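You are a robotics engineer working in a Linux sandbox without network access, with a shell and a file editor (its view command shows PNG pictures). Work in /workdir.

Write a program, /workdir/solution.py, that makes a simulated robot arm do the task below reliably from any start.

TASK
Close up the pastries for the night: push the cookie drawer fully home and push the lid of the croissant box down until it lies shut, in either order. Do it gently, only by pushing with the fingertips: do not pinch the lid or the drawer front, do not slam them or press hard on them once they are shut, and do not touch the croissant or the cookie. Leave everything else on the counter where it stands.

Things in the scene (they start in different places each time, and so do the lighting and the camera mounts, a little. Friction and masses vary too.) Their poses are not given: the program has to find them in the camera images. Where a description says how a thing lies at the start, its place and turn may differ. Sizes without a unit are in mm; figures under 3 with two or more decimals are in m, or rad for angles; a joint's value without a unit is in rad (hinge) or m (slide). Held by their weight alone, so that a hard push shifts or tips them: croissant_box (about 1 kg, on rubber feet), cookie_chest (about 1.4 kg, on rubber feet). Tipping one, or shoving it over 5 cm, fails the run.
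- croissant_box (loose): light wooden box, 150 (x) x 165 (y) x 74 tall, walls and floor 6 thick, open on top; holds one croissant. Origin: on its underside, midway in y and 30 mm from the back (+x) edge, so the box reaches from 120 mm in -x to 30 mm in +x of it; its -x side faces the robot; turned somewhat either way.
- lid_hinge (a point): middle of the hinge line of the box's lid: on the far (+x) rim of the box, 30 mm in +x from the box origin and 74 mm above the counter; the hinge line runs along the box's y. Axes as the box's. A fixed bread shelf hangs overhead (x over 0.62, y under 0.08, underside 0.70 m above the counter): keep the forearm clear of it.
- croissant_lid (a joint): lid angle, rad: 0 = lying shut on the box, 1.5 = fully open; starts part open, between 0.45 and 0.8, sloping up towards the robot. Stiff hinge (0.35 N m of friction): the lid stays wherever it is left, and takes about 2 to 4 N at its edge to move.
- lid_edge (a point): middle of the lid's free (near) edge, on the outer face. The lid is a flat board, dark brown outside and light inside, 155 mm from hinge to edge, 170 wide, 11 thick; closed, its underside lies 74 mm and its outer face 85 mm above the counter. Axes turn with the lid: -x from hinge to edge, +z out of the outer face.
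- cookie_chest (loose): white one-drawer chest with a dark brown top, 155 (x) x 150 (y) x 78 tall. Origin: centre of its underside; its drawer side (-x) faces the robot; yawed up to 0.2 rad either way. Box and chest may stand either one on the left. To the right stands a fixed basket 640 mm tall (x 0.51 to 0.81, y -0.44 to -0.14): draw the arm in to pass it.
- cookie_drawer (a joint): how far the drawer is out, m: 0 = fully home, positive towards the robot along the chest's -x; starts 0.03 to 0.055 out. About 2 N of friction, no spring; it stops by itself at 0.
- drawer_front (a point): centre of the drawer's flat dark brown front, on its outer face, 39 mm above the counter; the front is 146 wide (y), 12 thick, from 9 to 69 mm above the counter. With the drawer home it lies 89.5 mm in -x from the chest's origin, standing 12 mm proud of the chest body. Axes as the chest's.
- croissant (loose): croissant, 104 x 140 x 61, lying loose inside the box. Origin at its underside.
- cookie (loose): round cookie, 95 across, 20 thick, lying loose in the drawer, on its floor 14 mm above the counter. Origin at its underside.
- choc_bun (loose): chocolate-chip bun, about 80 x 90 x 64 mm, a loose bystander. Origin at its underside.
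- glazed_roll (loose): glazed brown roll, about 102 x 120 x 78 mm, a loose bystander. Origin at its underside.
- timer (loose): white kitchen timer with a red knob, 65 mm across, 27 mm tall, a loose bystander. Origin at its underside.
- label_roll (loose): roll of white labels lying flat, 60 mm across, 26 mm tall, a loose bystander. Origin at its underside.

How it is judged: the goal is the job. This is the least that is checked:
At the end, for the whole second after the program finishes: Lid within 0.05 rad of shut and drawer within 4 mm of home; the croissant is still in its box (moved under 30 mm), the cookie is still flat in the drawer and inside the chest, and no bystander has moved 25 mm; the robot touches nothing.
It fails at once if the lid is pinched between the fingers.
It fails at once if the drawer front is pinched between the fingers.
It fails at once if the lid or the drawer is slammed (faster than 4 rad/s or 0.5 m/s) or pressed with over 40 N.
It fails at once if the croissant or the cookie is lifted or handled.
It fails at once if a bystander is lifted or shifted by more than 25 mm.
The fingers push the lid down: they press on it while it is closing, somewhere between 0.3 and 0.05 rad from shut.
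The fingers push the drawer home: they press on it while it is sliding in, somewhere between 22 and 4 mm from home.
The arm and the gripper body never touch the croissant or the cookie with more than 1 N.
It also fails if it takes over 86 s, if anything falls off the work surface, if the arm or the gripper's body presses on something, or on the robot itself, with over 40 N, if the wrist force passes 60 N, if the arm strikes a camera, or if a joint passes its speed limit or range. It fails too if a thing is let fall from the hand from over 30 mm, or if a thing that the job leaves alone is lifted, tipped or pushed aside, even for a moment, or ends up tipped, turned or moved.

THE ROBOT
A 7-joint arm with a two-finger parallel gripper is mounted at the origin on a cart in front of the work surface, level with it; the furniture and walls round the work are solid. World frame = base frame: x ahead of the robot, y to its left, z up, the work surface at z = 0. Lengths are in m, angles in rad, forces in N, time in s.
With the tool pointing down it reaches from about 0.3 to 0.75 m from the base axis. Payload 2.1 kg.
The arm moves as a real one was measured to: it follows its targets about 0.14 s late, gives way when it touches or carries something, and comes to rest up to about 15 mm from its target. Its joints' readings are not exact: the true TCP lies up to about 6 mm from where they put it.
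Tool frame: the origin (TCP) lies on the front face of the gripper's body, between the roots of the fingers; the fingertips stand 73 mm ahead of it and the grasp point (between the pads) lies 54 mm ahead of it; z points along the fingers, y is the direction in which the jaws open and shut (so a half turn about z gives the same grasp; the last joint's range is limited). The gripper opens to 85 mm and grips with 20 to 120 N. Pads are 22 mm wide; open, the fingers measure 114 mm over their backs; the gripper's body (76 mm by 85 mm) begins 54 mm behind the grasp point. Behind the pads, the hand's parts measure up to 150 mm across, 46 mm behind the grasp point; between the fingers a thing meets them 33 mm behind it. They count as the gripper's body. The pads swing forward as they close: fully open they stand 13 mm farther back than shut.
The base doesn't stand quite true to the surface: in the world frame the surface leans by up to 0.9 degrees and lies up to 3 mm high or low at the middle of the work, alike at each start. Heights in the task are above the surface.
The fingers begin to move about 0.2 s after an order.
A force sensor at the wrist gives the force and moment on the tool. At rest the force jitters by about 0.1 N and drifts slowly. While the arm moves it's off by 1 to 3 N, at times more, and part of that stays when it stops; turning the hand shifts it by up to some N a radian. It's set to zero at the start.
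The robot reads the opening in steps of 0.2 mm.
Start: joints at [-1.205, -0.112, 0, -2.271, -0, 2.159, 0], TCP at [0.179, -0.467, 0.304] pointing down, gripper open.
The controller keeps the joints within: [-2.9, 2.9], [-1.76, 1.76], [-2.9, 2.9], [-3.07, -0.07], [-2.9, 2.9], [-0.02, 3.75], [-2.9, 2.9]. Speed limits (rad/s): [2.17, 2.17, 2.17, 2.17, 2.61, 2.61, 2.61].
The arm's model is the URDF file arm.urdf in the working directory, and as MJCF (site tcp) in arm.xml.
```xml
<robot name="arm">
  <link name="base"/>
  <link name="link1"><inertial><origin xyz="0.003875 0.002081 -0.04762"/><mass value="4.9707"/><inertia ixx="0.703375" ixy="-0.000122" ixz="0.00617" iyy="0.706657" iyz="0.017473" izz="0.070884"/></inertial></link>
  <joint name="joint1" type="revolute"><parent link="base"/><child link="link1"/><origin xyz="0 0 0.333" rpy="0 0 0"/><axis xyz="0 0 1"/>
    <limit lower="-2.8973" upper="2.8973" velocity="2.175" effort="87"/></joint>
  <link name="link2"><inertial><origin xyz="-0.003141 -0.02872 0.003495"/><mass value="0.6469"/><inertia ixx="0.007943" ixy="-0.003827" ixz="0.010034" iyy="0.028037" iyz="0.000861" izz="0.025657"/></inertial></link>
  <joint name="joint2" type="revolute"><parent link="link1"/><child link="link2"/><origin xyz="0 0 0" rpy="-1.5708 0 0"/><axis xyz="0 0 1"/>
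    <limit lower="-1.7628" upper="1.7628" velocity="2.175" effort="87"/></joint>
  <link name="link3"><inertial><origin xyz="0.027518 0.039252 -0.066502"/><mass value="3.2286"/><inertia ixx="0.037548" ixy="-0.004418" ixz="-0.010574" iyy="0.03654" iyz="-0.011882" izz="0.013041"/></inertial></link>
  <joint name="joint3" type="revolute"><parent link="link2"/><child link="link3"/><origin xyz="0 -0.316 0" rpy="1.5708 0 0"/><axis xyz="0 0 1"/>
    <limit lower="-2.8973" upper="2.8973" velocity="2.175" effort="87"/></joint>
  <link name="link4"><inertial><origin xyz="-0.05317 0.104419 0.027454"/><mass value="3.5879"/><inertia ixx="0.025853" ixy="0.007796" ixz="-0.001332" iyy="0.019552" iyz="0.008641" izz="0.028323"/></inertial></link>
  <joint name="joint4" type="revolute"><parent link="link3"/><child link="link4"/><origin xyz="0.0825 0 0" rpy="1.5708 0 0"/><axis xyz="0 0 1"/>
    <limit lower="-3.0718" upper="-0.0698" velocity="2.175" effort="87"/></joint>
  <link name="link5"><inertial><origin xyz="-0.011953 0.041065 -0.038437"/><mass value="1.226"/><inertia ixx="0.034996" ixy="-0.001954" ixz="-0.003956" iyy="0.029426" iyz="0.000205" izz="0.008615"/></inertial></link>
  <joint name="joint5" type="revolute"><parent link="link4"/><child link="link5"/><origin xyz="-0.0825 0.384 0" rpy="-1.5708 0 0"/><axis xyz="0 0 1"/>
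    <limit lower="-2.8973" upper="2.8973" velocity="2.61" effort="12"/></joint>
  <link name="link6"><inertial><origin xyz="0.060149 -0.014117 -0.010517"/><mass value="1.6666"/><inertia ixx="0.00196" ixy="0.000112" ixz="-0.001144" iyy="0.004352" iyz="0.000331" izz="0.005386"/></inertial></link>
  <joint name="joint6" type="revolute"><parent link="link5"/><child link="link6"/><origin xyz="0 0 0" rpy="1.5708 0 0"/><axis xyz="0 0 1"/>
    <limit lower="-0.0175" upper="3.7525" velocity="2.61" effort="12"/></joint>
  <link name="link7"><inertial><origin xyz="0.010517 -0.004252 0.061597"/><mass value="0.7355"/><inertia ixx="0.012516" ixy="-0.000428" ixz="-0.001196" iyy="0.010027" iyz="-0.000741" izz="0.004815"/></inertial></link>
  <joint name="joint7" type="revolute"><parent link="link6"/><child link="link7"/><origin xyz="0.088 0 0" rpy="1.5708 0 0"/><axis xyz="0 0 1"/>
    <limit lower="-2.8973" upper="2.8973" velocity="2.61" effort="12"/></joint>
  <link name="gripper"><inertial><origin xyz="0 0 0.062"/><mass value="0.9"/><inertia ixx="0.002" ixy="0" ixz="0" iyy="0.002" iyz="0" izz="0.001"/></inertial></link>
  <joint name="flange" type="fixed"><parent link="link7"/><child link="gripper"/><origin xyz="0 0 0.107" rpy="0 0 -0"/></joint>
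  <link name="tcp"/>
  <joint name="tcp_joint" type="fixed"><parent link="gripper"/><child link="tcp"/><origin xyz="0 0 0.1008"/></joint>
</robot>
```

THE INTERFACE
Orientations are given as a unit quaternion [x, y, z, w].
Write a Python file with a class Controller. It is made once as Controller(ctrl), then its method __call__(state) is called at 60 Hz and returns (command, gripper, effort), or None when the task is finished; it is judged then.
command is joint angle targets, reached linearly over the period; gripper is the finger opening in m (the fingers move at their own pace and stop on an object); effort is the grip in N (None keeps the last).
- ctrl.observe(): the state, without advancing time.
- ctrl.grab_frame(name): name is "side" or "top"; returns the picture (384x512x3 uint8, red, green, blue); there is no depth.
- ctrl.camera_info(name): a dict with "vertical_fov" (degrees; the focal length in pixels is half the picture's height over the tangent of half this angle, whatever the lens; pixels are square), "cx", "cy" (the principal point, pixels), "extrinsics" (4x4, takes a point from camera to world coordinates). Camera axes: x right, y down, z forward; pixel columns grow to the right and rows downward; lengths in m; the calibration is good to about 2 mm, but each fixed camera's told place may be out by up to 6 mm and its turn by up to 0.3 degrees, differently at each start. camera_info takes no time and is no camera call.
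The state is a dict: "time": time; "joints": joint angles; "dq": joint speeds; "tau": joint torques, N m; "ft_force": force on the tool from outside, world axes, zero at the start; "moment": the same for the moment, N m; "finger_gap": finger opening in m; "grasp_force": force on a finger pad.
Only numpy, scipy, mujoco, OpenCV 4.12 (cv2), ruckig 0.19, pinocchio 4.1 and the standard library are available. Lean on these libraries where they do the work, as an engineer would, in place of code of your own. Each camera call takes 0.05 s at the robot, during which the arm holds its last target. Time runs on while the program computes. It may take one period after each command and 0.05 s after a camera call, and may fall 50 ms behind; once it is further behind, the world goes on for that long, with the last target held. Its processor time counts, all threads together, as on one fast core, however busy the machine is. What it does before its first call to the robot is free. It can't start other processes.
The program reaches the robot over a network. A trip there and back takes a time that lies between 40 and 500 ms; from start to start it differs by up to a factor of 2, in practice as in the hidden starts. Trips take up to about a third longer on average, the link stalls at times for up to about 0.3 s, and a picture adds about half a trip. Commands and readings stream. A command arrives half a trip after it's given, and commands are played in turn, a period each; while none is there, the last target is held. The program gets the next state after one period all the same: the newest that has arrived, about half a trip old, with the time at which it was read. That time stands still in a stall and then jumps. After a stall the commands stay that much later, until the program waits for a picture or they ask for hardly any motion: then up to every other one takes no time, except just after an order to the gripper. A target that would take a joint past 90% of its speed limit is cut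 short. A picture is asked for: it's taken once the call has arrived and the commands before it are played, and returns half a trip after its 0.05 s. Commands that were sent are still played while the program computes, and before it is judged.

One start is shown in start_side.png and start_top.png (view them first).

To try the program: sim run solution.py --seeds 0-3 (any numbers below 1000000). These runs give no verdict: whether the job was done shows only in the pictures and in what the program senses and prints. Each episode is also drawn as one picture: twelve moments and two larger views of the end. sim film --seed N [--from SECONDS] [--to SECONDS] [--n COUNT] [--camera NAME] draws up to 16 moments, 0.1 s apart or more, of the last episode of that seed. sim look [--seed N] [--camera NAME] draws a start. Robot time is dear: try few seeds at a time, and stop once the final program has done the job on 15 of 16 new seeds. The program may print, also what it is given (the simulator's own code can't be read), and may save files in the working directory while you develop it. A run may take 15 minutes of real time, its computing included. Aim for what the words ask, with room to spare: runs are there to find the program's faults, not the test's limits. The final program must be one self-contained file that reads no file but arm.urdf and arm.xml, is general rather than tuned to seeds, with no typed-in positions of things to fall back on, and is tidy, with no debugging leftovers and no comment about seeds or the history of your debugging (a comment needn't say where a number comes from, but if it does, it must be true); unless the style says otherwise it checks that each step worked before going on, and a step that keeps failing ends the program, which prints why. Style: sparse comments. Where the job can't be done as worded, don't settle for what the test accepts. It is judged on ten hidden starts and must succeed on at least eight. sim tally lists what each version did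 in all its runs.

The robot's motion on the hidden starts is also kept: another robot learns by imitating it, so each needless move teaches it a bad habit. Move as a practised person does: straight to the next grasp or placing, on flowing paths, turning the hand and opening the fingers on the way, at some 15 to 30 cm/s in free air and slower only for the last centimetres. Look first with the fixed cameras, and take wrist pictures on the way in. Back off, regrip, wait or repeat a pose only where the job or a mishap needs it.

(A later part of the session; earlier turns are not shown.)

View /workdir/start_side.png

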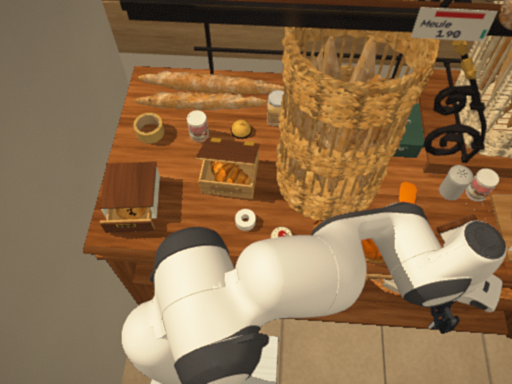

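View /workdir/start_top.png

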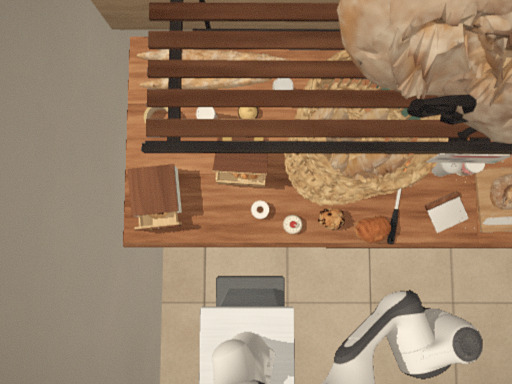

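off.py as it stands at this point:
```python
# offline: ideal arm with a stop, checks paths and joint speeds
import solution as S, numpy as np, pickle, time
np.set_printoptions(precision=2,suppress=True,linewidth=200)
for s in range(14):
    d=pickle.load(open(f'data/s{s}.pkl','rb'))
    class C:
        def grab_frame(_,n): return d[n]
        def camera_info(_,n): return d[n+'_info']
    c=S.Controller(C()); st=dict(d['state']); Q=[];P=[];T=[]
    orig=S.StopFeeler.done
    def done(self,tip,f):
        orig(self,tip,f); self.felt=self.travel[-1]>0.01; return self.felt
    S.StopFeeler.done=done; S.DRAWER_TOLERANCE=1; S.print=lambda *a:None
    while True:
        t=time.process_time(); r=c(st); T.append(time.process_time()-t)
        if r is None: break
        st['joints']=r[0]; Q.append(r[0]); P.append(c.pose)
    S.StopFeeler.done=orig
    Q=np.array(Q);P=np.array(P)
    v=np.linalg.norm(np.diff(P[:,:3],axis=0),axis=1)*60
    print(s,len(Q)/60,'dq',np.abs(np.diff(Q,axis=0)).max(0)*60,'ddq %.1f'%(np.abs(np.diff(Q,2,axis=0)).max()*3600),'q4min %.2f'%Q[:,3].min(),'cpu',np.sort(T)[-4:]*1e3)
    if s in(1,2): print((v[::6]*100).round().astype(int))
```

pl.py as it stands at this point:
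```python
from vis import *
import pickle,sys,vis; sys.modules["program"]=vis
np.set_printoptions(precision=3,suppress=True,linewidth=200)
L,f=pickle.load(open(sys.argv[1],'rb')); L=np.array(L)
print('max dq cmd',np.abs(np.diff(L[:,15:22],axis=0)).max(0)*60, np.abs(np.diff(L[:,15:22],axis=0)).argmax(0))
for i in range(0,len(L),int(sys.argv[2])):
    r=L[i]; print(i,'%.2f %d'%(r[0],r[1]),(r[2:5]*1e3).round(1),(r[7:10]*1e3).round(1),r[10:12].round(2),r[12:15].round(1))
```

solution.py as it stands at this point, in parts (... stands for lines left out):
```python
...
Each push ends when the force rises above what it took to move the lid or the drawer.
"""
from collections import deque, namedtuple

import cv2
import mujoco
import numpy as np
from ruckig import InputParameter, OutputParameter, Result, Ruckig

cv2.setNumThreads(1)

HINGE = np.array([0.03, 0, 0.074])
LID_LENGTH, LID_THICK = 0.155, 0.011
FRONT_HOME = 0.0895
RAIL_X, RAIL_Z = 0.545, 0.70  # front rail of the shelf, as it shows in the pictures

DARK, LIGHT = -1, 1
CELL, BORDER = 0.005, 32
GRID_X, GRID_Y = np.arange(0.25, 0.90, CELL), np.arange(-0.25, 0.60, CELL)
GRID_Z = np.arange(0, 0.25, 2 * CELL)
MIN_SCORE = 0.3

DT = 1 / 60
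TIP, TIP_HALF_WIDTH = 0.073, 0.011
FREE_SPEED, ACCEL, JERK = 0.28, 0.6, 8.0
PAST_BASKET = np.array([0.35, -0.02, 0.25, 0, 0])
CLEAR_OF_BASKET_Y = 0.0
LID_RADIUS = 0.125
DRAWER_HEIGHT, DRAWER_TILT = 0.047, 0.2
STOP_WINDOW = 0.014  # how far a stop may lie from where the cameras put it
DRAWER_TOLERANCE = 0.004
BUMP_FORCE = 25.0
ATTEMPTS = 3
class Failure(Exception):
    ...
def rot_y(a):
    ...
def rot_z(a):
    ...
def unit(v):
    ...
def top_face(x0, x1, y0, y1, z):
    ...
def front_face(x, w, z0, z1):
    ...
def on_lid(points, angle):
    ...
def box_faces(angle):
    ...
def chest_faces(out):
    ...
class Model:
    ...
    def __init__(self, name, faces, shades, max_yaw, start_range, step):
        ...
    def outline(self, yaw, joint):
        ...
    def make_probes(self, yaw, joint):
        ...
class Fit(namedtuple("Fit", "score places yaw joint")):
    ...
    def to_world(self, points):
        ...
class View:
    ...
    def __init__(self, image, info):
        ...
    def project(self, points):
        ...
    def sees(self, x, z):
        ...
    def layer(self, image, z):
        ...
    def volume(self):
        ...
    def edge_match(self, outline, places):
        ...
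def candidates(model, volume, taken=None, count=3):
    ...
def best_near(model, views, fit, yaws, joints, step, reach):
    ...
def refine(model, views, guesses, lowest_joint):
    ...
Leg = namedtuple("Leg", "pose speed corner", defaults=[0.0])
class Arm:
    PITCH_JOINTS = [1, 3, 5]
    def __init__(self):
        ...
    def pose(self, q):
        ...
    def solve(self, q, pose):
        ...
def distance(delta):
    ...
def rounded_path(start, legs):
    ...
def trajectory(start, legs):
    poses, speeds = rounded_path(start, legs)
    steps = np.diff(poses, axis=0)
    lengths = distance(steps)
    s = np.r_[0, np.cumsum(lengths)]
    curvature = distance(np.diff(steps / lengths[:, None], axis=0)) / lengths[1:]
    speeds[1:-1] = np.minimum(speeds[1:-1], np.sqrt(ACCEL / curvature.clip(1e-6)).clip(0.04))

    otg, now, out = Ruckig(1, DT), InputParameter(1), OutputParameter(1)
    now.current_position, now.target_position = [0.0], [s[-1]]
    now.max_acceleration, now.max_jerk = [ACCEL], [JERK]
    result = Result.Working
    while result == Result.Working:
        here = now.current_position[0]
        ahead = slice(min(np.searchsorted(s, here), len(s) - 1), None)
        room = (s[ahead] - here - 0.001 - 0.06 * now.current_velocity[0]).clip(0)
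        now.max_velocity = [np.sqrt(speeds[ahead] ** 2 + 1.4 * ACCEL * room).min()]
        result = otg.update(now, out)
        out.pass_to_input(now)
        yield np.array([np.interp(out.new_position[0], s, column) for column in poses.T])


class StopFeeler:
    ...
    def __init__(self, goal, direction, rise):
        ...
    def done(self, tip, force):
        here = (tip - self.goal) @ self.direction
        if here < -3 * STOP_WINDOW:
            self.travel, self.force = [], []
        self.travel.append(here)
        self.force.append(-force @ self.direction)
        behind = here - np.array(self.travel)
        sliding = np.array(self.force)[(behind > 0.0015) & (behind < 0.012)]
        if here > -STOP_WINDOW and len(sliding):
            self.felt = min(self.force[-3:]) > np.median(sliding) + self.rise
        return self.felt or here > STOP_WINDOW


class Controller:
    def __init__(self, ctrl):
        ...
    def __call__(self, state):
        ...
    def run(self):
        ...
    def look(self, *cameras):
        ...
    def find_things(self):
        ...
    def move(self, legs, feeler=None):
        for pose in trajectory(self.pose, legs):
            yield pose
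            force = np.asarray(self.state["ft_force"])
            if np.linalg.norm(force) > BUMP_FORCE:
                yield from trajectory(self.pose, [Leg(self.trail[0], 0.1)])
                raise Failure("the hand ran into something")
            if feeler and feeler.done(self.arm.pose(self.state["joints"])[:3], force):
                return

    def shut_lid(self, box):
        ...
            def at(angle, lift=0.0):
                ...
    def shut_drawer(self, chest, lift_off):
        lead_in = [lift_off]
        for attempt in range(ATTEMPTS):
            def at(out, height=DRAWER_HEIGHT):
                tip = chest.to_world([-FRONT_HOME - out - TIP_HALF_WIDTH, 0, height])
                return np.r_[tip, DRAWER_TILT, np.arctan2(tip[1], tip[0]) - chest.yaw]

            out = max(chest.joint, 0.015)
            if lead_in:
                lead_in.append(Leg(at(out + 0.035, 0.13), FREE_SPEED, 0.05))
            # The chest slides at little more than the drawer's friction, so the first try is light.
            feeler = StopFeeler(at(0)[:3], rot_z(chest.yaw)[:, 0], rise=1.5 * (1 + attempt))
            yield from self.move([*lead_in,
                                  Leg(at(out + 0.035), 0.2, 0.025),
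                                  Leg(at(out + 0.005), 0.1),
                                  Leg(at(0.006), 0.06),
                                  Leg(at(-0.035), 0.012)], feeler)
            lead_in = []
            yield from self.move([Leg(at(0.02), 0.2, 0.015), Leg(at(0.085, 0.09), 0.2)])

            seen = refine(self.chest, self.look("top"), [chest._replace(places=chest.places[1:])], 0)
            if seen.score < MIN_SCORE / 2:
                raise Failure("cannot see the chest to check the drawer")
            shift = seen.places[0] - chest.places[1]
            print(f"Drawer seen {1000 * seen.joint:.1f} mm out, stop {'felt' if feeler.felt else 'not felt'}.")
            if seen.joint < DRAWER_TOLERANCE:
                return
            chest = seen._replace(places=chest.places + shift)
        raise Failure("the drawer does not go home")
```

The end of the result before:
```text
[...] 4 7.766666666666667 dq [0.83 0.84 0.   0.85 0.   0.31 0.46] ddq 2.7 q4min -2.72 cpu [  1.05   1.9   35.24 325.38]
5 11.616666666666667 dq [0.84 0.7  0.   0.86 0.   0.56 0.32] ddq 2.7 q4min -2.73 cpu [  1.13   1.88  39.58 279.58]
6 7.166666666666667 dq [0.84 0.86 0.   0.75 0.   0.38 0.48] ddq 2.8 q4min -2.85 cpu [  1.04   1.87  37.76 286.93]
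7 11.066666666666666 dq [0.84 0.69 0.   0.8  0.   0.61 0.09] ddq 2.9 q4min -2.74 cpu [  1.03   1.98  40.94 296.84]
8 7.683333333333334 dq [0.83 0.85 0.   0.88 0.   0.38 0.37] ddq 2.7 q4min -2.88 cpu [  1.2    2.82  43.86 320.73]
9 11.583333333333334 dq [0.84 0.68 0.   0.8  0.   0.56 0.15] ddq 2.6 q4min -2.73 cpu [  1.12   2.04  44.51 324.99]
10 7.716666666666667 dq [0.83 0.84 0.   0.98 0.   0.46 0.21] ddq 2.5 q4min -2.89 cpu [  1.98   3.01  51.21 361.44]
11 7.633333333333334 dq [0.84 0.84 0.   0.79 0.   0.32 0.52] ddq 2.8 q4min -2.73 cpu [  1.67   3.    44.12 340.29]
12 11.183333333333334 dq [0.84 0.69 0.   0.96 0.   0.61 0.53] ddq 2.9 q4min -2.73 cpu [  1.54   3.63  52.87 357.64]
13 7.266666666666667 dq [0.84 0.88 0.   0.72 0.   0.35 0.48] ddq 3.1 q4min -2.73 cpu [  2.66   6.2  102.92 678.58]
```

```bash
cd /workdir; python - <<'E'
v=open('solution.py').read()
v=v.replace("""        if here < -3 * STOP_WINDOW:
            self.travel, self.force = [], []
""","""        if np.linalg.norm(tip - self.goal - here * self.direction) > 0.03:
            return False
""")
open('solution.py','w').write(v)
E
OPENBLAS_NUM_THREADS=1 python off.py && cat solution.py wrap.py > dev.py && sim run dev.py --seeds 1,8,11 || sim run dev.py --seeds 0-2
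```

```text
Traceback (most recent call last):
  File "/workdir/off.py", line 15, in <module>
    t=time.process_time(); r=c(st); T.append(time.process_time()-t)
                             ~^^^^
  File "/workdir/solution.py", line 318, in __call__
    self.pose = next(self.job)
                ~~~~^^^^^^^^^^
  File "/workdir/solution.py", line 332, in run
    lift_off = yield from self.shut_lid(box)
               ^^^^^^^^^^^^^^^^^^^^^^^^^^^^^
  File "/workdir/solution.py", line 374, in shut_lid
    yield from self.move([Leg(PAST_BASKET, FREE_SPEED, 0.15),
  File "/workdir/solution.py", line 357, in move
    if feeler and feeler.done(self.arm.pose(self.state["joints"])[:3], force):
                  ~~~~~~~~~~~^^^^^^^^^^^^^^^^^^^^^^^^^^^^^^^^^^^^^^^^^^^^^^^^
  File "/workdir/off.py", line 12, in done
    orig(self,tip,f); self.felt=self.travel[-1]>0.01; return self.felt
                                ~~~~~~~~~~~^^^^
IndexError: list index out of range
sim: FileNotFoundError: [Errno 2] No such file or directory: 'dev.py'
```

```bash
cd /workdir; sed -i 's/self.felt=self.travel\[-1\]>0.01/self.felt=bool(self.travel) and self.travel[-1]>0.01/' off.py
OPENBLAS_NUM_THREADS=1 python off.py && cat solution.py wrap.py > dev.py && sim run dev.py --seeds 1,8,11
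```

```text
0 11.233333333333333 dq [0.84 0.84 0.   0.82 0.   0.54 0.53] ddq 2.9 q4min -2.73 cpu [  2.59   5.59  74.18 848.23]
1 11.233333333333333 dq [0.84 0.77 0.   0.9  0.   0.73 0.15] ddq 2.8 q4min -2.89 cpu [  2.31   3.6   92.06 731.85]
[ 0  5 11 17 23 28 28 28 28 28 28 28 28 28 28 28 28 28 28 28 28 28 28 28 28 28 28 28 28 28 23 19 16 13 13 15 11 10 12  7  7  8  8  8  8  4  3  1  2  2  2  2  2  2  1  6 12 18 16 11 11 16 22 27 28 28
 28 26 21 17 15 15 16 19 15  9  7 10  9  5  6  6  6  6  6  6  6  1  1  1  1  1  1  1  1  1  1  1  1  1  1  1  1  1  7 13 17 18 20 16 10  4  0]
2 11.283333333333333 dq [0.84 0.84 0.   0.8  0.   0.61 0.72] ddq 2.8 q4min -2.73 cpu [  1.22   4.18  85.22 579.95]
[ 0  5 11 17 23 28 28 28 28 28 28 28 28 28 28 28 28 28 28 28 28 28 28 28 27 21 18 15 12 13 14 10 11 11  6  8  8  8  8  8  8  8  8  8  3  3  1  2  2  2  2  1  7 13 18 15 10 11 16 21 26 26 26 26 26 26
 26 25 20 17 15 14 15 18 17 11  7  9 10  6  6  6  6  6  6  6  6  2  1  2  0  1  1  1  1  1  1  1  1  1  1  1  1  0  5 11 16 17 20 18 12  7  1]
3 11.4 dq [0.83 0.83 0.   0.86 0.   0.59 0.59] ddq 2.7 q4min -2.72 cpu [  2.3    4.74 108.63 725.73]
4 11.466666666666667 dq [0.83 0.84 0.   0.85 0.   0.57 0.64] ddq 2.7 q4min -2.72 cpu [  2.34   5.71 105.61 428.88]
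5 11.616666666666667 dq [0.84 0.7  0.   0.86 0.   0.56 0.32] ddq 2.7 q4min -2.73 cpu [  2.27   5.29 109.21 776.28]
6 10.566666666666666 dq [0.84 0.86 0.   0.75 0.   0.66 0.66] ddq 2.8 q4min -2.85 cpu [  2.29   3.72  89.7  686.96]
7 11.066666666666666 dq [0.84 0.69 0.   0.8  0.   0.61 0.09] ddq 2.9 q4min -2.74 cpu [  2.56   4.77 107.31 728.93]
8 11.1 dq [0.83 0.85 0.   0.88 0.   0.69 0.53] ddq 2.8 q4min -2.88 cpu [  2.69  38.75  55.63 853.13]
9 11.583333333333334 dq [0.84 0.68 0.   0.8  0.   0.56 0.15] ddq 2.6 q4min -2.73 cpu [  1.3    4.5  124.67 604.56]
10 11.416666666666666 dq [0.83 0.84 0.   0.98 0.   0.73 0.3 ] ddq 2.9 q4min -2.89 cpu [  1.96   4.4  100.22 784.87]
11 11.1 dq [0.84 0.84 0.   0.79 0.   0.58 0.72] ddq 2.8 q4min -2.73 cpu [  1.8    4.42  76.01 734.1 ]
12 11.183333333333334 dq [0.84 0.69 0.   0.96 0.   0.61 0.53] ddq 2.9 q4min -2.73 cpu [  6.09  24.98  47.32 660.37]
13 10.883333333333333 dq [0.84 0.88 0.   0.72 0.   0.58 0.69] ddq 3.1 q4min -2.73 cpu [  2.6    5.05  88.98 634.64]
seed 1: ran (14.02 s, 0.19 s of it while the program computed)
  peaks (forces smoothed over 0.04 s; joint_speed as a share of its limit): {'wrist_N': 8.96, 'joint_speed': 0.39}
  printed:
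    Lid shut, +3 mm from the expected height.
    Drawer seen 2.1 mm out, stop felt.
    584_311 0.67 [0.584 0.311] 0.30 0.441 | 0.57 [0.585 0.036] -0.04 0.046 | 0.47 [0.587 0.042] -0.04 0.002 shift [3.6 0. ]
seed 8: ran (14.82 s, 0.19 s of it while the program computed)
  peaks (forces smoothed over 0.04 s; joint_speed as a share of its limit): {'wrist_N': 12.2, 'joint_speed': 0.43}
  printed:
    Lid shut, +2 mm from the expected height.
    Drawer seen 1.2 mm out, stop felt.
    670_-15 0.63 [ 0.67  -0.015] 0.15 0.600 | 0.49 [0.509 0.237] -0.05 0.035 | 0.42 [0.512 0.24 ] -0.07 0.001 shift [1.8 0. ]
seed 11: ran (14.18 s, 0.2 s of it while the program computed)
  peaks (forces smoothed over 0.04 s; joint_speed as a share of its limit): {'wrist_N': 11.3, 'joint_speed': 0.41}
  printed:
    Lid shut, +2 mm from the expected height.
    Drawer seen 2.1 mm out, stop felt.
    605_17 0.57 [0.605 0.018] -0.65 0.651 | 0.55 [0.513 0.305] -0.15 0.037 | 0.46 [0.509 0.302] -0.15 0.002 shift [1.8 0. ]
seed 1 drawn, picture: /workdir/pics/film_19_1.png
seed 8 drawn, picture: /workdir/pics/film_19_8.png
seed 11 drawn, picture: /workdir/pics/film_19_11.png
3 run
```

View /workdir/pics/film_19_8.png

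```bash
cd /workdir; sed -i 's/^L,f=/L,f,_=/' pl.py; python pl.py data/run_670_-15.pkl 8 | tail -n +20; python pl.py data/run_584_311.pkl 5 | tail -n 62; sim film --seed 8 --from 3 --to 12.5 --n 16 --camera top
```

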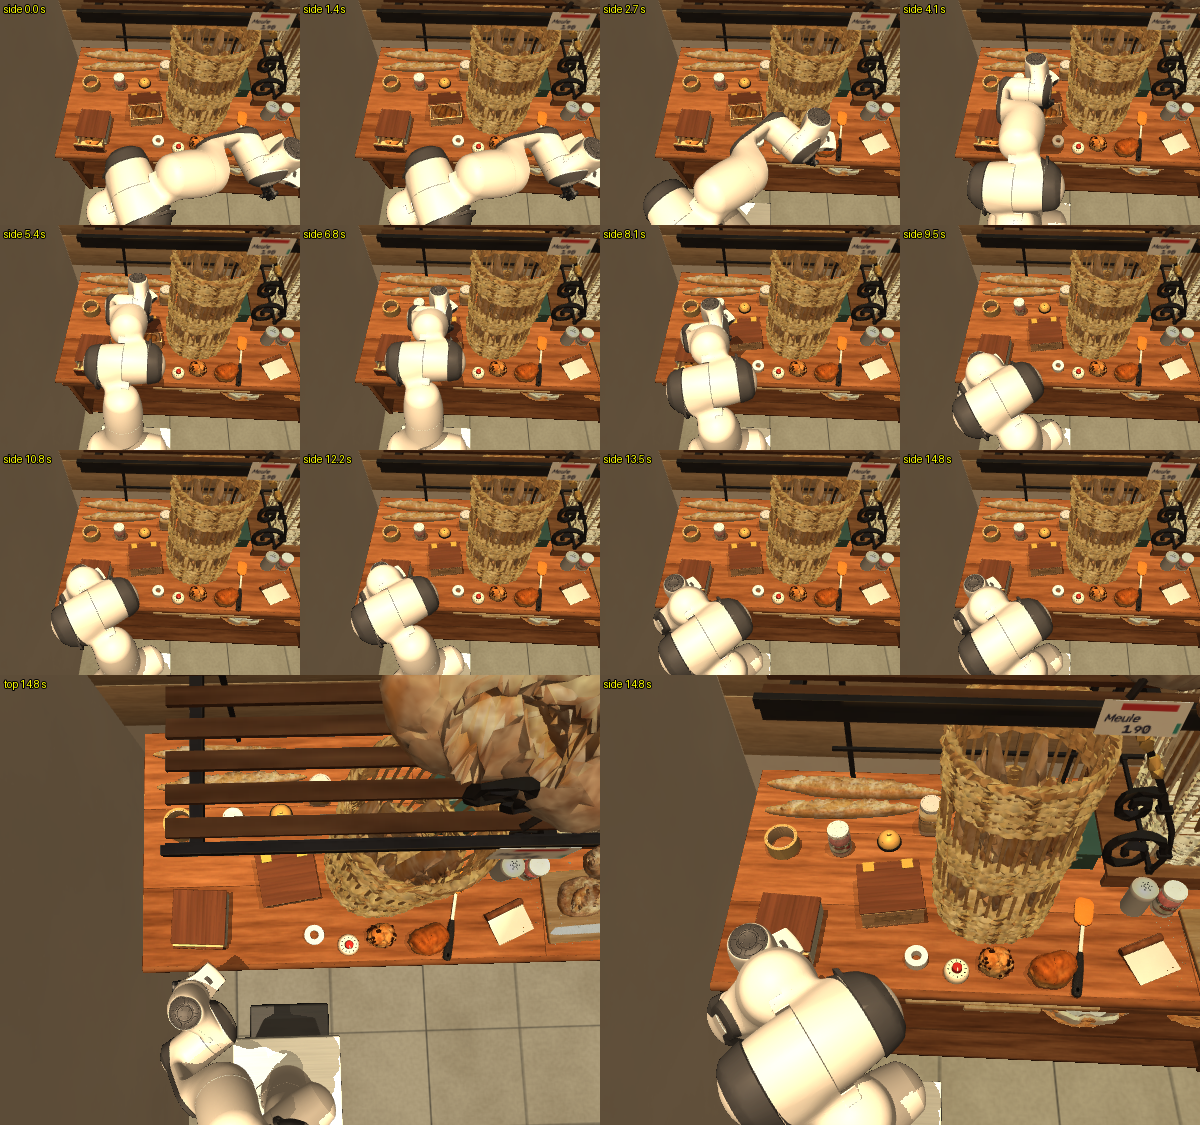

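```text
144 3.42 1 [499.9  -5.1 231.9] [335.8 -87.2 242.4] [-0.  0.] [0.3 1.1 1.1]
152 3.58 1 [535.5  -1.6 227.7] [356.7 -55.9 245.4] [0.01 0.  ] [0.5 1.5 0.8]
160 3.68 1 [564.1   1.3 224.2] [377.5 -38.2 246.9] [0.02 0.  ] [2.2 0.8 0.8]
168 3.84 1 [586.    3.4 220.8] [414.9 -19.7 245.7] [0.02 0.  ] [ 3.9 -0.9 -0.4]
176 3.98 1 [600.5   4.9 212.5] [453.   -9.8 241.1] [0.02 0.  ] [ 1.7  1.6 -0.6]
184 4.12 1 [608.9   5.7 196.7] [490.1  -5.  235.2] [0.01 0.  ] [ 1.5 -0.2 -1. ]
192 4.26 1 [610.2   5.8 179.3] [528.8  -2.2 228.1] [0.01 0.  ] [ 2.5 -0.5 -1.5]
200 4.38 1 [609.8   5.8 165.3] [556.6  -0.3 222.2] [0.01 0.  ] [ 1.9  1.5 -0.8]
208 4.47 1 [606.2   5.2 152.1] [575.3   1.3 217.3] [0.01 0.  ] [ 1.4 -0.7  0.6]
216 4.65 1 [602.8   4.7 144.4] [596.1   3.4 206. ] [0.01 0.  ] [2.9 0.5 0.8]
224 4.78 1 [597.8   4.  135. ] [601.8   4.3 191.5] [-0.  0.] [ 3.   0.8 -0.6]
232 4.91 1 [593.1   3.3 125.5] [604.2   4.5 176. ] [-0.01  0.  ] [2.5 0.5 0.7]
240 5.05 1 [589.2   2.7 115.6] [606.4   4.5 160.9] [-0.01  0.  ] [1.8 0.2 0.3]
248 5.17 1 [586.1   2.2 105.4] [606.2   4.6 151.4] [-0.01  0.  ] [ 1.4 -1.1  2.6]
256 5.29 1 [584.1   1.9  95. ] [604.2   4.5 146.1] [-0.01  0.  ] [1.4 0.1 2.7]
264 5.45 1 [583.4   1.8  88. ] [599.3   3.8 136.9] [-0.01  0.  ] [ 1.7 -0.6  2.6]
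272 5.53 1 [583.4   1.8  85.5] [596.4   3.3 131.8] [-0.01  0.  ] [ 2.1 -1.2  1.6]
280 5.72 1 [583.3   1.8  83. ] [590.6   2.4 118.2] [-0.  0.] [ 2.3 -0.5  1.3]
288 5.85 1 [583.2   1.8  80.3] [587.5   1.9 108.1] [-0.  0.] [ 2.6 -0.9  2.6]
296 5.98 1 [583.2   1.8  77.6] [585.3   1.5  98. ] [-0.  0.] [ 3.2 -1.7  0.9]
304 6.12 1 [583.1   1.7  75. ] [584.4   1.4  90.8] [-0.01  0.  ] [ 2.3 -1.1  1.6]
312 6.25 1 [583.1   1.7  72.3] [584.1   1.4  87.5] [-0.01  0.  ] [ 1.6 -0.7  2.4]
320 6.39 2 [583.    1.7  72.9] [584.1   1.4  87.4] [-0.01  0.  ] [-0.2 -0.5  6.6]
328 6.49 2 [583.    1.7  83.3] [584.1   1.4  87.4] [-0.01  0.  ] [-0.2 -0.7  6.9]
336 6.64 2 [582.8   1.7 104.1] [584.1   1.4  87.3] [-0.01  0.  ] [-0.7 -0.7  8.9]
344 6.75 2 [579.2   5.  126.2] [584.1   1.4  87.2] [-0.01  0.  ] [-1.3 -0.7 10.4]
352 6.90 2 [571.8  12.3 135.8] [584.    1.4  87.2] [-0.01  0.  ] [-1.8 -0.8 11.8]
360 7.05 2 [560.4  23.7 139.1] [584.1   1.4  87.4] [-0.01  0.  ] [-0.6 -0.5  6.9]
368 7.19 2 [541.9  42.2 138.3] [584.6   1.4  88.4] [-0.  0.] [ 1.7  0.1 -1. ]
376 7.28 2 [517.4  66.7 137.3] [585.3   1.3  92.9] [-0.  0.] [ 2.7 -0.4 -2.4]
384 7.46 2 [492.1  91.9 136.3] [585.3   4.1 116.5] [0.01 0.  ] [ 1.5 -0.3  1.3]
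392 7.58 2 [466.9 117.1 135.3] [582.   11.4 130.1] [0.02 0.02] [ 3.  -0.5  1.8]
400 7.71 2 [441.7 142.3 134.2] [569.4  24.5 133.8] [0.02 0.05] [2.  0.6 0.3]
408 7.85 2 [416.4 167.5 133.2] [549.3  47.6 131.2] [0.02 0.11] [2.4 0.4 0.1]
416 7.98 2 [391.7 192.2 132.2] [525.2  74.9 127.8] [0.04 0.18] [3.  0.6 1.1]
424 8.12 2 [371.7 212.2 131.4] [498.6 102.7 126.2] [0.06 0.25] [0.3 1.8 0.8]
432 8.25 2 [356.5 227.3 127.1] [471.4 128.8 126. ] [0.08 0.33] [ 1.2 -1.1  0.1]
440 8.37 2 [345.8 238.1 115.9] [447.9 150.7 125.8] [0.09 0.39] [ 1.7  0.9 -1. ]
448 8.52 2 [339.8 244.1  97. ] [418.  178.5 125.1] [0.12 0.46] [ 0.5  0.3 -0.7]
456 8.60 2 [338.6 245.2  73.2] [402.  193.4 124.6] [0.13 0.51] [1.4 0.5 1.9]
464 8.77 2 [339.8 245.2  57.1] [374.5 217.9 123.5] [0.15 0.58] [ 1.5  1.5 -0.3]
472 8.93 2 [345.6 244.9  49.6] [356.5 233.1 118.6] [0.17 0.62] [ 3.3  1.1 -1.4]
480 9.03 2 [358.1 244.3  47. ] [347.3 238.9 112.1] [0.18 0.64] [2.8 0.3 0.4]
488 9.18 2 [367.1 243.8  47. ] [339.5 241.7  98. ] [0.2  0.65] [ 0.6 -0.4  0.5]
496 9.29 2 [374.9 243.4  47. ] [337.  240.9  80.9] [0.2  0.66] [ 2.  -0.4  0.6]
504 9.45 2 [382.8 243.   47. ] [335.8 240.   59. ] [0.2  0.66] [ 0.6 -0.3 -2. ]
512 9.55 2 [390.6 242.6  47. ] [337.9 240.3  50.5] [0.19 0.66] [-0.2  0.4 -0.5]
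520 9.71 2 [398.3 242.2  47. ] [350.1 242.   47.1] [0.19 0.65] [ 1.  -0.3  0.4]
528 9.85 2 [401.2 242.1  47. ] [362.4 243.1  48.3] [0.2  0.65] [ 2.3  0.1 -0.1]
536 9.98 2 [403.5 242.   47. ] [371.1 243.   49.2] [0.21 0.64] [0.9 0.2 0.6]
544 10.11 2 [404.3 241.9  47. ] [376.4 242.8  49.2] [0.21 0.63] [-0.9  0.4  1.1]
552 10.26 2 [405.9 241.9  47. ] [383.1 242.5  49.3] [0.2  0.62] [0.2 0.3 1. ]
560 10.38 2 [407.5 241.8  47. ] [389.1 242.3  49.3] [0.2  0.61] [0.  0.5 1.6]
568 10.50 2 [409.1 241.7  47. ] [393.1 242.1  49.3] [0.21 0.61] [-0.5  0.1  1.2]
576 10.64 2 [410.6 241.6  47. ] [395.5 242.   49.3] [0.21 0.61] [-0.1 -0.5  2.2]
584 10.79 2 [412.2 241.5  47. ] [396.7 242.   49.4] [0.21 0.61] [-0.2 -0.4  1.8]
592 10.91 2 [413.8 241.5  47. ] [397.7 241.9  49.4] [0.21 0.61] [-0.7 -0.6  1.5]
600 11.02 2 [415.4 241.4  47. ] [398.8 241.9  49.4] [0.21 0.6 ] [-0.2  0.1  1.6]
608 11.02 2 [416.9 241.3  47. ] [398.8 241.9  49.4] [0.21 0.6 ] [-0.2  0.1  1.6]
616 11.29 2 [418.5 241.2  47. ] [402.1 241.7  49.4] [0.21 0.6 ] [-0.3 -0.   2. ]
624 11.45 2 [420.1 241.1  47. ] [404.  241.7  49.4] [0.21 0.6 ] [-0.4 -0.1  1.5]
632 11.57 2 [421.7 241.1  47. ] [405.4 241.6  49.4] [0.21 0.6 ] [-0.4 -0.2  1.6]
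640 11.72 2 [423.3 241.   47. ] [406.4 241.5  49.4] [0.2  0.59] [-3.1 -0.1  4.3]
648 11.81 3 [420.4 241.1  47. ] [406.4 241.5  49.4] [0.2  0.59] [-3.1 -0.3  4.1]
656 11.98 3 [407.6 241.8  47. ] [406.5 241.5  49.5] [0.2  0.59] [-3.1 -0.2  3.6]
664 12.12 3 [386.5 242.8  50. ] [406.5 241.5  49.5] [0.2  0.59] [-4.3 -0.3  3.8]
672 12.21 3 [366.3 243.8  61.8] [406.5 241.5  49.5] [0.2  0.59] [-4.6 -0.3  4. ]
680 12.36 3 [345.  244.9  75.9] [406.5 241.5  49.5] [0.2  0.59] [-4.2 -0.2  4.2]
688 12.51 3 [330.1 245.7  85.8] [406.2 241.4  49.3] [0.19 0.59] [0.4 0.7 1.7]
696 12.65 3 [324.  246.   89.8] [401.2 240.3  46.4] [0.19 0.59] [ 2.1 -0.2  0.3]
385 7.17 2 [460.7 181.  135.7] [504.5 268.4 132.4] [0.02 0.  ] [-0.6  4.3  0.3]
390 7.28 2 [451.9 159.7 134.8] [498.7 252.1 133.1] [0.02 0.01] [ 0.9  1.7 -0.3]
395 7.36 2 [443.2 138.3 133.9] [493.4 234.3 131.1] [0.03 0.02] [-1.8  3.3  1.2]
400 7.43 2 [434.6 117.3 133.1] [487.5 215.5 128.8] [0.04 0.02] [1.  2.8 0.8]
405 7.53 2 [427.1  99.1 132.3] [479.  190.4 126.4] [0.06 0.03] [-0.5  1.3 -0.8]
410 7.61 2 [420.6  83.3 131.6] [470.2 167.1 125.1] [0.08 0.04] [-0.   1.7 -1.3]
415 7.69 2 [415.4  70.4 129. ] [460.8 144.3 124.5] [0.09 0.05] [-0.1 -0.2  0.6]
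420 7.76 2 [411.   59.7 123.7] [452.9 126.8 124.2] [0.1  0.06] [ 0.4 -1.3  2.9]
425 7.82 2 [407.6  51.4 115.6] [446.1 112.4 124.1] [0.12 0.07] [-1.7  2.1  3. ]
430 7.90 2 [405.2  45.6 104.5] [436.9  94.2 124. ] [0.13 0.08] [-0.5  1.3  0.9]
435 8.02 2 [403.9  42.5  90.5] [425.7  73.6 122.7] [0.15 0.09] [-0.8  2.7  2.2]
440 8.11 2 [403.7  41.9  75.6] [418.7  61.4 119.3] [0.16 0.1 ] [-0.   1.8  1.4]
445 8.19 2 [403.7  41.9  64.1] [413.5  52.9 113.5] [0.17 0.11] [ 0.7  2.7 -0.8]
450 8.28 2 [405.   41.9  56.7] [408.6  46.7 106.2] [0.18 0.11] [-0.6  1.5  1.2]
455 8.34 2 [408.3  41.8  51.4] [405.4  43.6  99.3] [0.19 0.11] [-0.3  0.3  0.6]
460 8.43 2 [414.8  41.6  47.8] [402.   41.7  87.7] [0.2  0.11] [0.1 1.6 1. ]
465 8.50 2 [423.2  41.3  47. ] [400.5  41.5  78.6] [0.2  0.12] [-0.1  1.5 -0.3]
470 8.61 2 [429.6  41.   47. ] [399.6  41.3  64.6] [0.2  0.12] [ 0.   2.5 -1. ]
475 8.68 2 [434.3  40.9  47. ] [400.   41.2  56.7] [0.2  0.12] [-0.2  1.8 -1.1]
480 8.78 2 [439.3  40.7  47. ] [403.9  41.4  50.6] [0.19 0.12] [-0.1  1.5 -0.5]
485 8.85 2 [444.2  40.5  47. ] [409.8  41.5  48.4] [0.19 0.12] [ 0.2  0.8 -0.1]
490 8.93 2 [449.2  40.4  47. ] [418.   41.6  48.1] [0.2  0.12] [-0.5  2.  -0.9]
495 9.02 2 [454.2  40.2  47. ] [425.6  41.5  48.5] [0.2  0.12] [ 0.1  1.1 -0.5]
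500 9.10 2 [459.2  40.   47. ] [432.1  41.4  49. ] [0.21 0.12] [0.2 1.1 0.1]
505 9.18 2 [464.2  39.8  47. ] [437.6  41.3  49.4] [0.21 0.12] [-0.5  1.9  2.1]
510 9.28 2 [469.2  39.7  47. ] [441.5  41.2  49.1] [0.21 0.12] [-2.   1.9  2.3]
515 9.32 2 [474.   39.5  47. ] [443.3  41.1  49.2] [0.21 0.12] [-1.8  1.8  1.2]
520 9.43 2 [476.5  39.4  47. ] [448.5  41.   49.3] [0.2  0.12] [-2.1  1.9  1.7]
525 9.51 2 [477.7  39.4  47. ] [452.3  40.9  49.4] [0.2  0.12] [-2.3  1.6  1.1]
530 9.60 2 [479.5  39.3  47. ] [457.5  40.8  49.4] [0.2  0.12] [-2.3  2.3  1.9]
535 9.68 2 [479.6  39.3  47. ] [461.8  40.6  49.4] [0.2  0.12] [-1.3  1.5  1.4]
540 9.78 2 [480.5  39.3  47. ] [467.   40.5  49.4] [0.21 0.12] [-1.8  1.3  2.7]
545 9.83 2 [481.5  39.2  47. ] [469.2  40.4  49.4] [0.21 0.12] [-1.3  1.4  2.5]
550 9.94 2 [482.5  39.2  47. ] [472.   40.4  49.3] [0.21 0.12] [-1.6  1.6  1.9]
555 10.03 2 [483.5  39.2  47. ] [473.1  40.4  49.2] [0.21 0.12] [-1.6  1.5  2.1]
560 10.10 2 [484.5  39.1  47. ] [473.8  40.3  49.2] [0.21 0.12] [-1.5  1.6  2.1]
565 10.15 2 [485.5  39.1  47. ] [474.2  40.3  49.2] [0.21 0.12] [-1.7  1.5  2.4]
570 10.28 2 [486.5  39.   47. ] [475.2  40.3  49.2] [0.21 0.12] [-1.7  1.2  2. ]
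575 10.36 2 [487.5  39.   47. ] [476.   40.3  49.2] [0.21 0.12] [-1.6  1.5  2.2]
580 10.43 2 [488.5  39.   47. ] [476.7  40.3  49.2] [0.21 0.12] [-1.8  1.5  2.2]
585 10.53 2 [489.5  38.9  47. ] [477.9  40.2  49.2] [0.21 0.12] [-1.9  1.3  2. ]
590 10.59 2 [490.5  38.9  47. ] [478.6  40.2  49.2] [0.21 0.12] [-1.6  1.6  1.9]
595 10.69 2 [491.5  38.9  47. ] [479.9  40.2  49.3] [0.21 0.12] [-1.9  1.2  2. ]
600 10.77 2 [492.5  38.8  47. ] [480.8  40.2  49.3] [0.21 0.12] [-2.   1.7  1.9]
605 10.83 2 [493.5  38.8  47. ] [481.6  40.1  49.3] [0.21 0.12] [-2.1  2.   2.1]
610 10.94 2 [494.5  38.8  47. ] [482.9  40.1  49.3] [0.21 0.12] [-1.7  2.   2.5]
615 11.03 2 [495.5  38.7  47. ] [483.9  40.1  49.3] [0.21 0.12] [-2.1  1.5  2.2]
620 11.07 2 [496.5  38.7  47. ] [484.4  40.1  49.3] [0.21 0.12] [-2.2  1.7  2.4]
625 11.18 2 [497.5  38.7  47. ] [485.8  40.   49.3] [0.21 0.12] [-1.9  1.6  2.2]
630 11.27 2 [498.5  38.6  47. ] [486.6  40.   49.3] [0.2  0.12] [-3.8  1.7  4.3]
635 11.36 3 [498.3  38.6  47. ] [486.6  40.   49.2] [0.2  0.12] [-3.5  1.8  3.6]
640 11.43 3 [494.7  38.8  47. ] [486.6  40.   49.3] [0.2  0.12] [-3.9  1.7  3.1]
645 11.52 3 [487.  39.  47.] [486.6  40.   49.3] [0.2  0.12] [-4.2  1.5  3.7]
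650 11.61 3 [475.2  39.4  47.2] [486.6  40.   49.3] [0.2  0.12] [-4.5  1.8  3.7]
655 11.68 3 [461.6  39.9  50.3] [486.6  40.   49.3] [0.2  0.12] [-4.   1.6  3.6]
660 11.78 3 [449.   40.4  57.3] [486.4  40.   49.2] [0.2  0.12] [-1.   1.9  1.9]
665 11.84 3 [435.6  40.8  66.2] [485.3  39.9  48.5] [0.2  0.12] [0.9 1.5 1.7]
670 11.94 3 [422.1  41.3  75.1] [479.8  39.4  45.1] [0.19 0.12] [1.8 1.2 0.9]
675 12.02 3 [411.4  41.7  82.2] [472.6  38.8  42.2] [0.18 0.12] [ 3.   0.8 -0.8]
680 12.07 3 [404.1  41.9  87. ] [465.6  38.4  41.5] [0.18 0.12] [ 1.9  2.3 -2.3]
685 12.19 3 [400.3  42.1  89.5] [451.4  38.1  47.2] [0.18 0.12] [-0.2  2.4  0.5]
690 12.28 3 [399.6  42.1  90. ] [440.7  38.2  55.8] [0.18 0.12] [ 0.7  2.4 -0.7]
picture: /workdir/pics/part_0_8.png
```

View /workdir/pics/part_0_8.png

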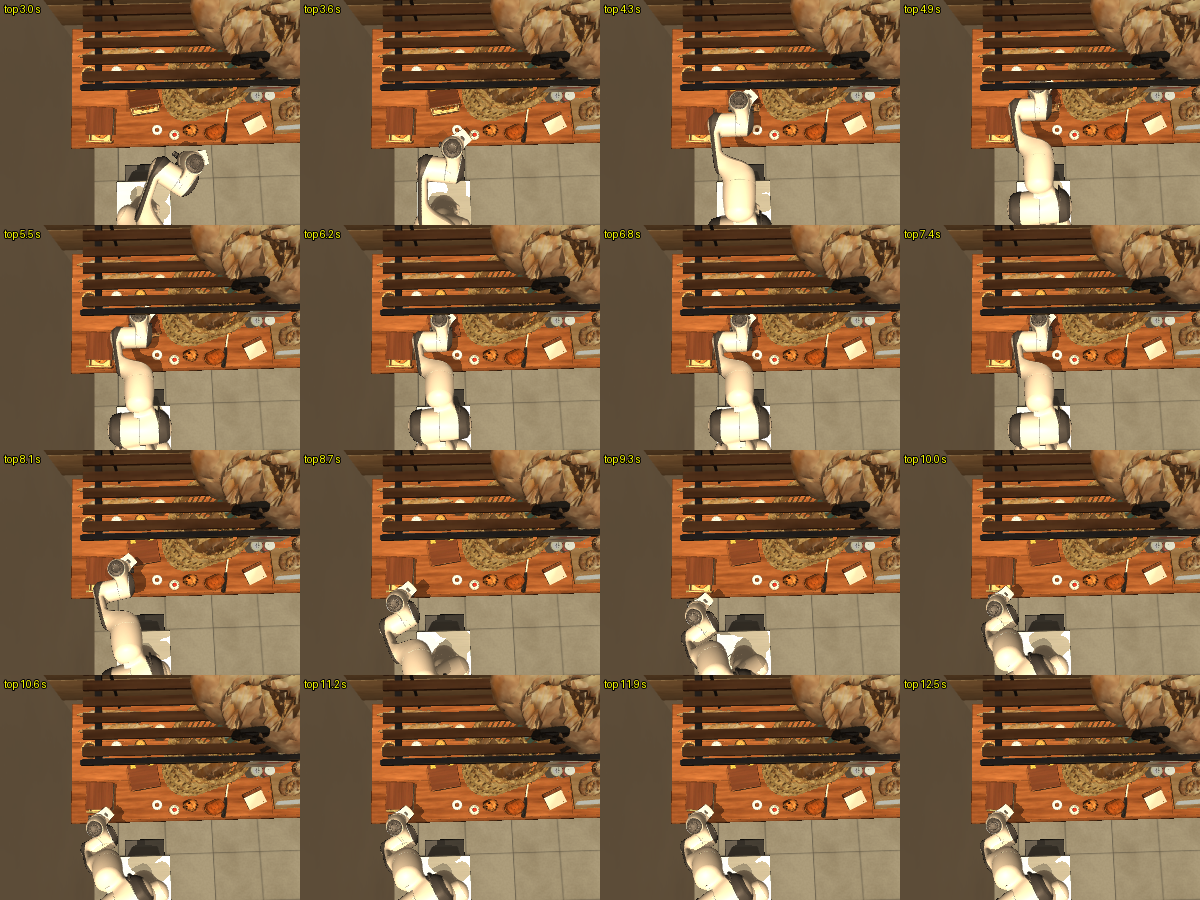

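```bash
cd /workdir; python - <<'E'
v=open('solution.py').read()
v=v.replace("Result, Ruckig\n","Result, Ruckig\nfrom scipy.ndimage import maximum_filter1d\n")
v=v.replace("curvature = distance(np.diff(steps / lengths[:, None], axis=0)) / lengths[1:]","curvature = maximum_filter1d(distance(np.diff(steps / lengths[:, None], axis=0)) / lengths[1:], 25)")
v=v.replace("0.28, 0.6, 8.0","0.28, 0.6, 15.0")
v=v.replace("[Leg(at(0.02), 0.2, 0.015), Leg(at(0.085, 0.09), 0.2)]","[Leg(at(0.085, 0.09), 0.2)]")
v=v.replace("""            yield pose
            force =""","""            read_at = self.state["time"]
            yield pose
            if self.state["time"] == read_at:
                continue
            force =""")
open('solution.py','w').write(v)
E
OPENBLAS_NUM_THREADS=1 python off.py | head -7; cat > inj.py <<'E'

_done=StopFeeler.done
_n={'lid':0,'dr':0}
def done(s,tip,f):
    r=_done(s,tip,f)
    k='lid' if s.direction[2] else 'dr'
    if not _n[k] and s.travel and s.travel[-1]>(-0.06 if k=='lid' else -0.012):
        _n[k]=1; return True
    return r
StopFeeler.done=done
E
cat solution.py wrap.py inj.py > dev_inj.py; sim run dev_inj.py --seeds 5,10
```

```text
0 32.63333333333333 dq [0.84 0.84 0.   0.84 0.   0.5  0.  ] ddq 2.2 q4min -2.73 cpu [235.06 242.45 251.08 741.55]
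1 34.2 dq [0.84 0.68 0.   0.72 0.   0.47 0.  ] ddq 2.0 q4min -2.73 cpu [247.77 260.48 264.05 648.54]
[ 0  6 12 18 24 28 28 28 28 28 28 28 28 28 28 28 28 28 28 28 28 28 28 28 28 28 28 28 28 25 21 17 14 13 13 13 11 12 11  8  8  8  8  8  8  5  2  2  2  2  2  2  2  2  2  2  2  2  2  2  2  2  2  2  2  2
  2  2  2  0  5 11 17 20 20 20 19 15 12 12 12 12 15 20 26 28 28 28 28 28 28 28 28 28 28 28 28 28 28 28 28 28 28 28 28 28 28 28 28 27 21 15  9  3  0  6 12 18 24 28 28 28 28 28 28 28 28 28 28 28 28 28
 28 28 28 28 28 28 28 28 28 28 28 25 21 17 14 13 13 13 11 12 11  8  8  8  8  8  8  5  2  2  2  2  2  2  2  2  2  2  2  2  2  2  2  2  2  2  2  2  2  2  2  0  5 11 17 20 20 20 19 15 12 12 12 12 15 20
 26 28 28 28 28 28 28 28 28 28 28 28 28 28 28 28 28 28 28 28 28 28 28 28 28 27 21 15  9  3  0  6 12 18 24 28 28 28 28 28 28 28 28 28 28 28 28 28 28 28 28 28 28 28 28 28 28 28 28 25 21 17 14 13 13 13
 11 12 11  8  8  8  8  8  8  5  2  2  2  2  2  2  2  2  2  2  2  2  2  2  2  2  2  2  2  2  2  2  2  0  5 11 17 20 20 20 19 15 12 12 12 12 15 20 26 28 28 28 28 28 28 28 28 28 28 28 28 28 28 28 28 28
seed 5: ran (23.97 s, 0.24 s of it while the program computed)
  peaks (forces smoothed over 0.04 s; joint_speed as a share of its limit): {'wrist_N': 11.53, 'joint_speed': 0.38}
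  printed:
    The lid did not come to its stop; looking again.
    Lid shut, +3 mm from the expected height.
    Drawer seen 2.1 mm out, stop not felt.
    615_292 0.69 [0.615 0.293] -0.15 0.789 | 0.51 [0.667 0.023] -0.18 0.043 | 0.44 [0.614 0.293] -0.14 0.231 | 0.39 [0.667 0.023] -0.17 0.002 shift [-0.6  1.2]
seed 10: ran (23.7 s, 0.23 s of it while the program computed)
  peaks (forces smoothed over 0.04 s; joint_speed as a share of its limit): {'wrist_N': 12.93, 'joint_speed': 0.45}
  printed:
    The lid did not come to its stop; looking again.
    Lid shut, +2 mm from the expected height.
    Drawer seen 2.1 mm out, stop not felt.
    685_-17 0.58 [ 0.685 -0.017] -0.02 0.768 | 0.54 [0.543 0.207] 0.14 0.050 | 0.29 [ 0.668 -0.015] -0.02 0.267 | 0.53 [0.544 0.204] 0.14 0.002 shift [0. 0.]
seed 5 drawn, picture: /workdir/pics/film_21_5.png
seed 10 drawn, picture: /workdir/pics/film_21_10.png
2 run
```

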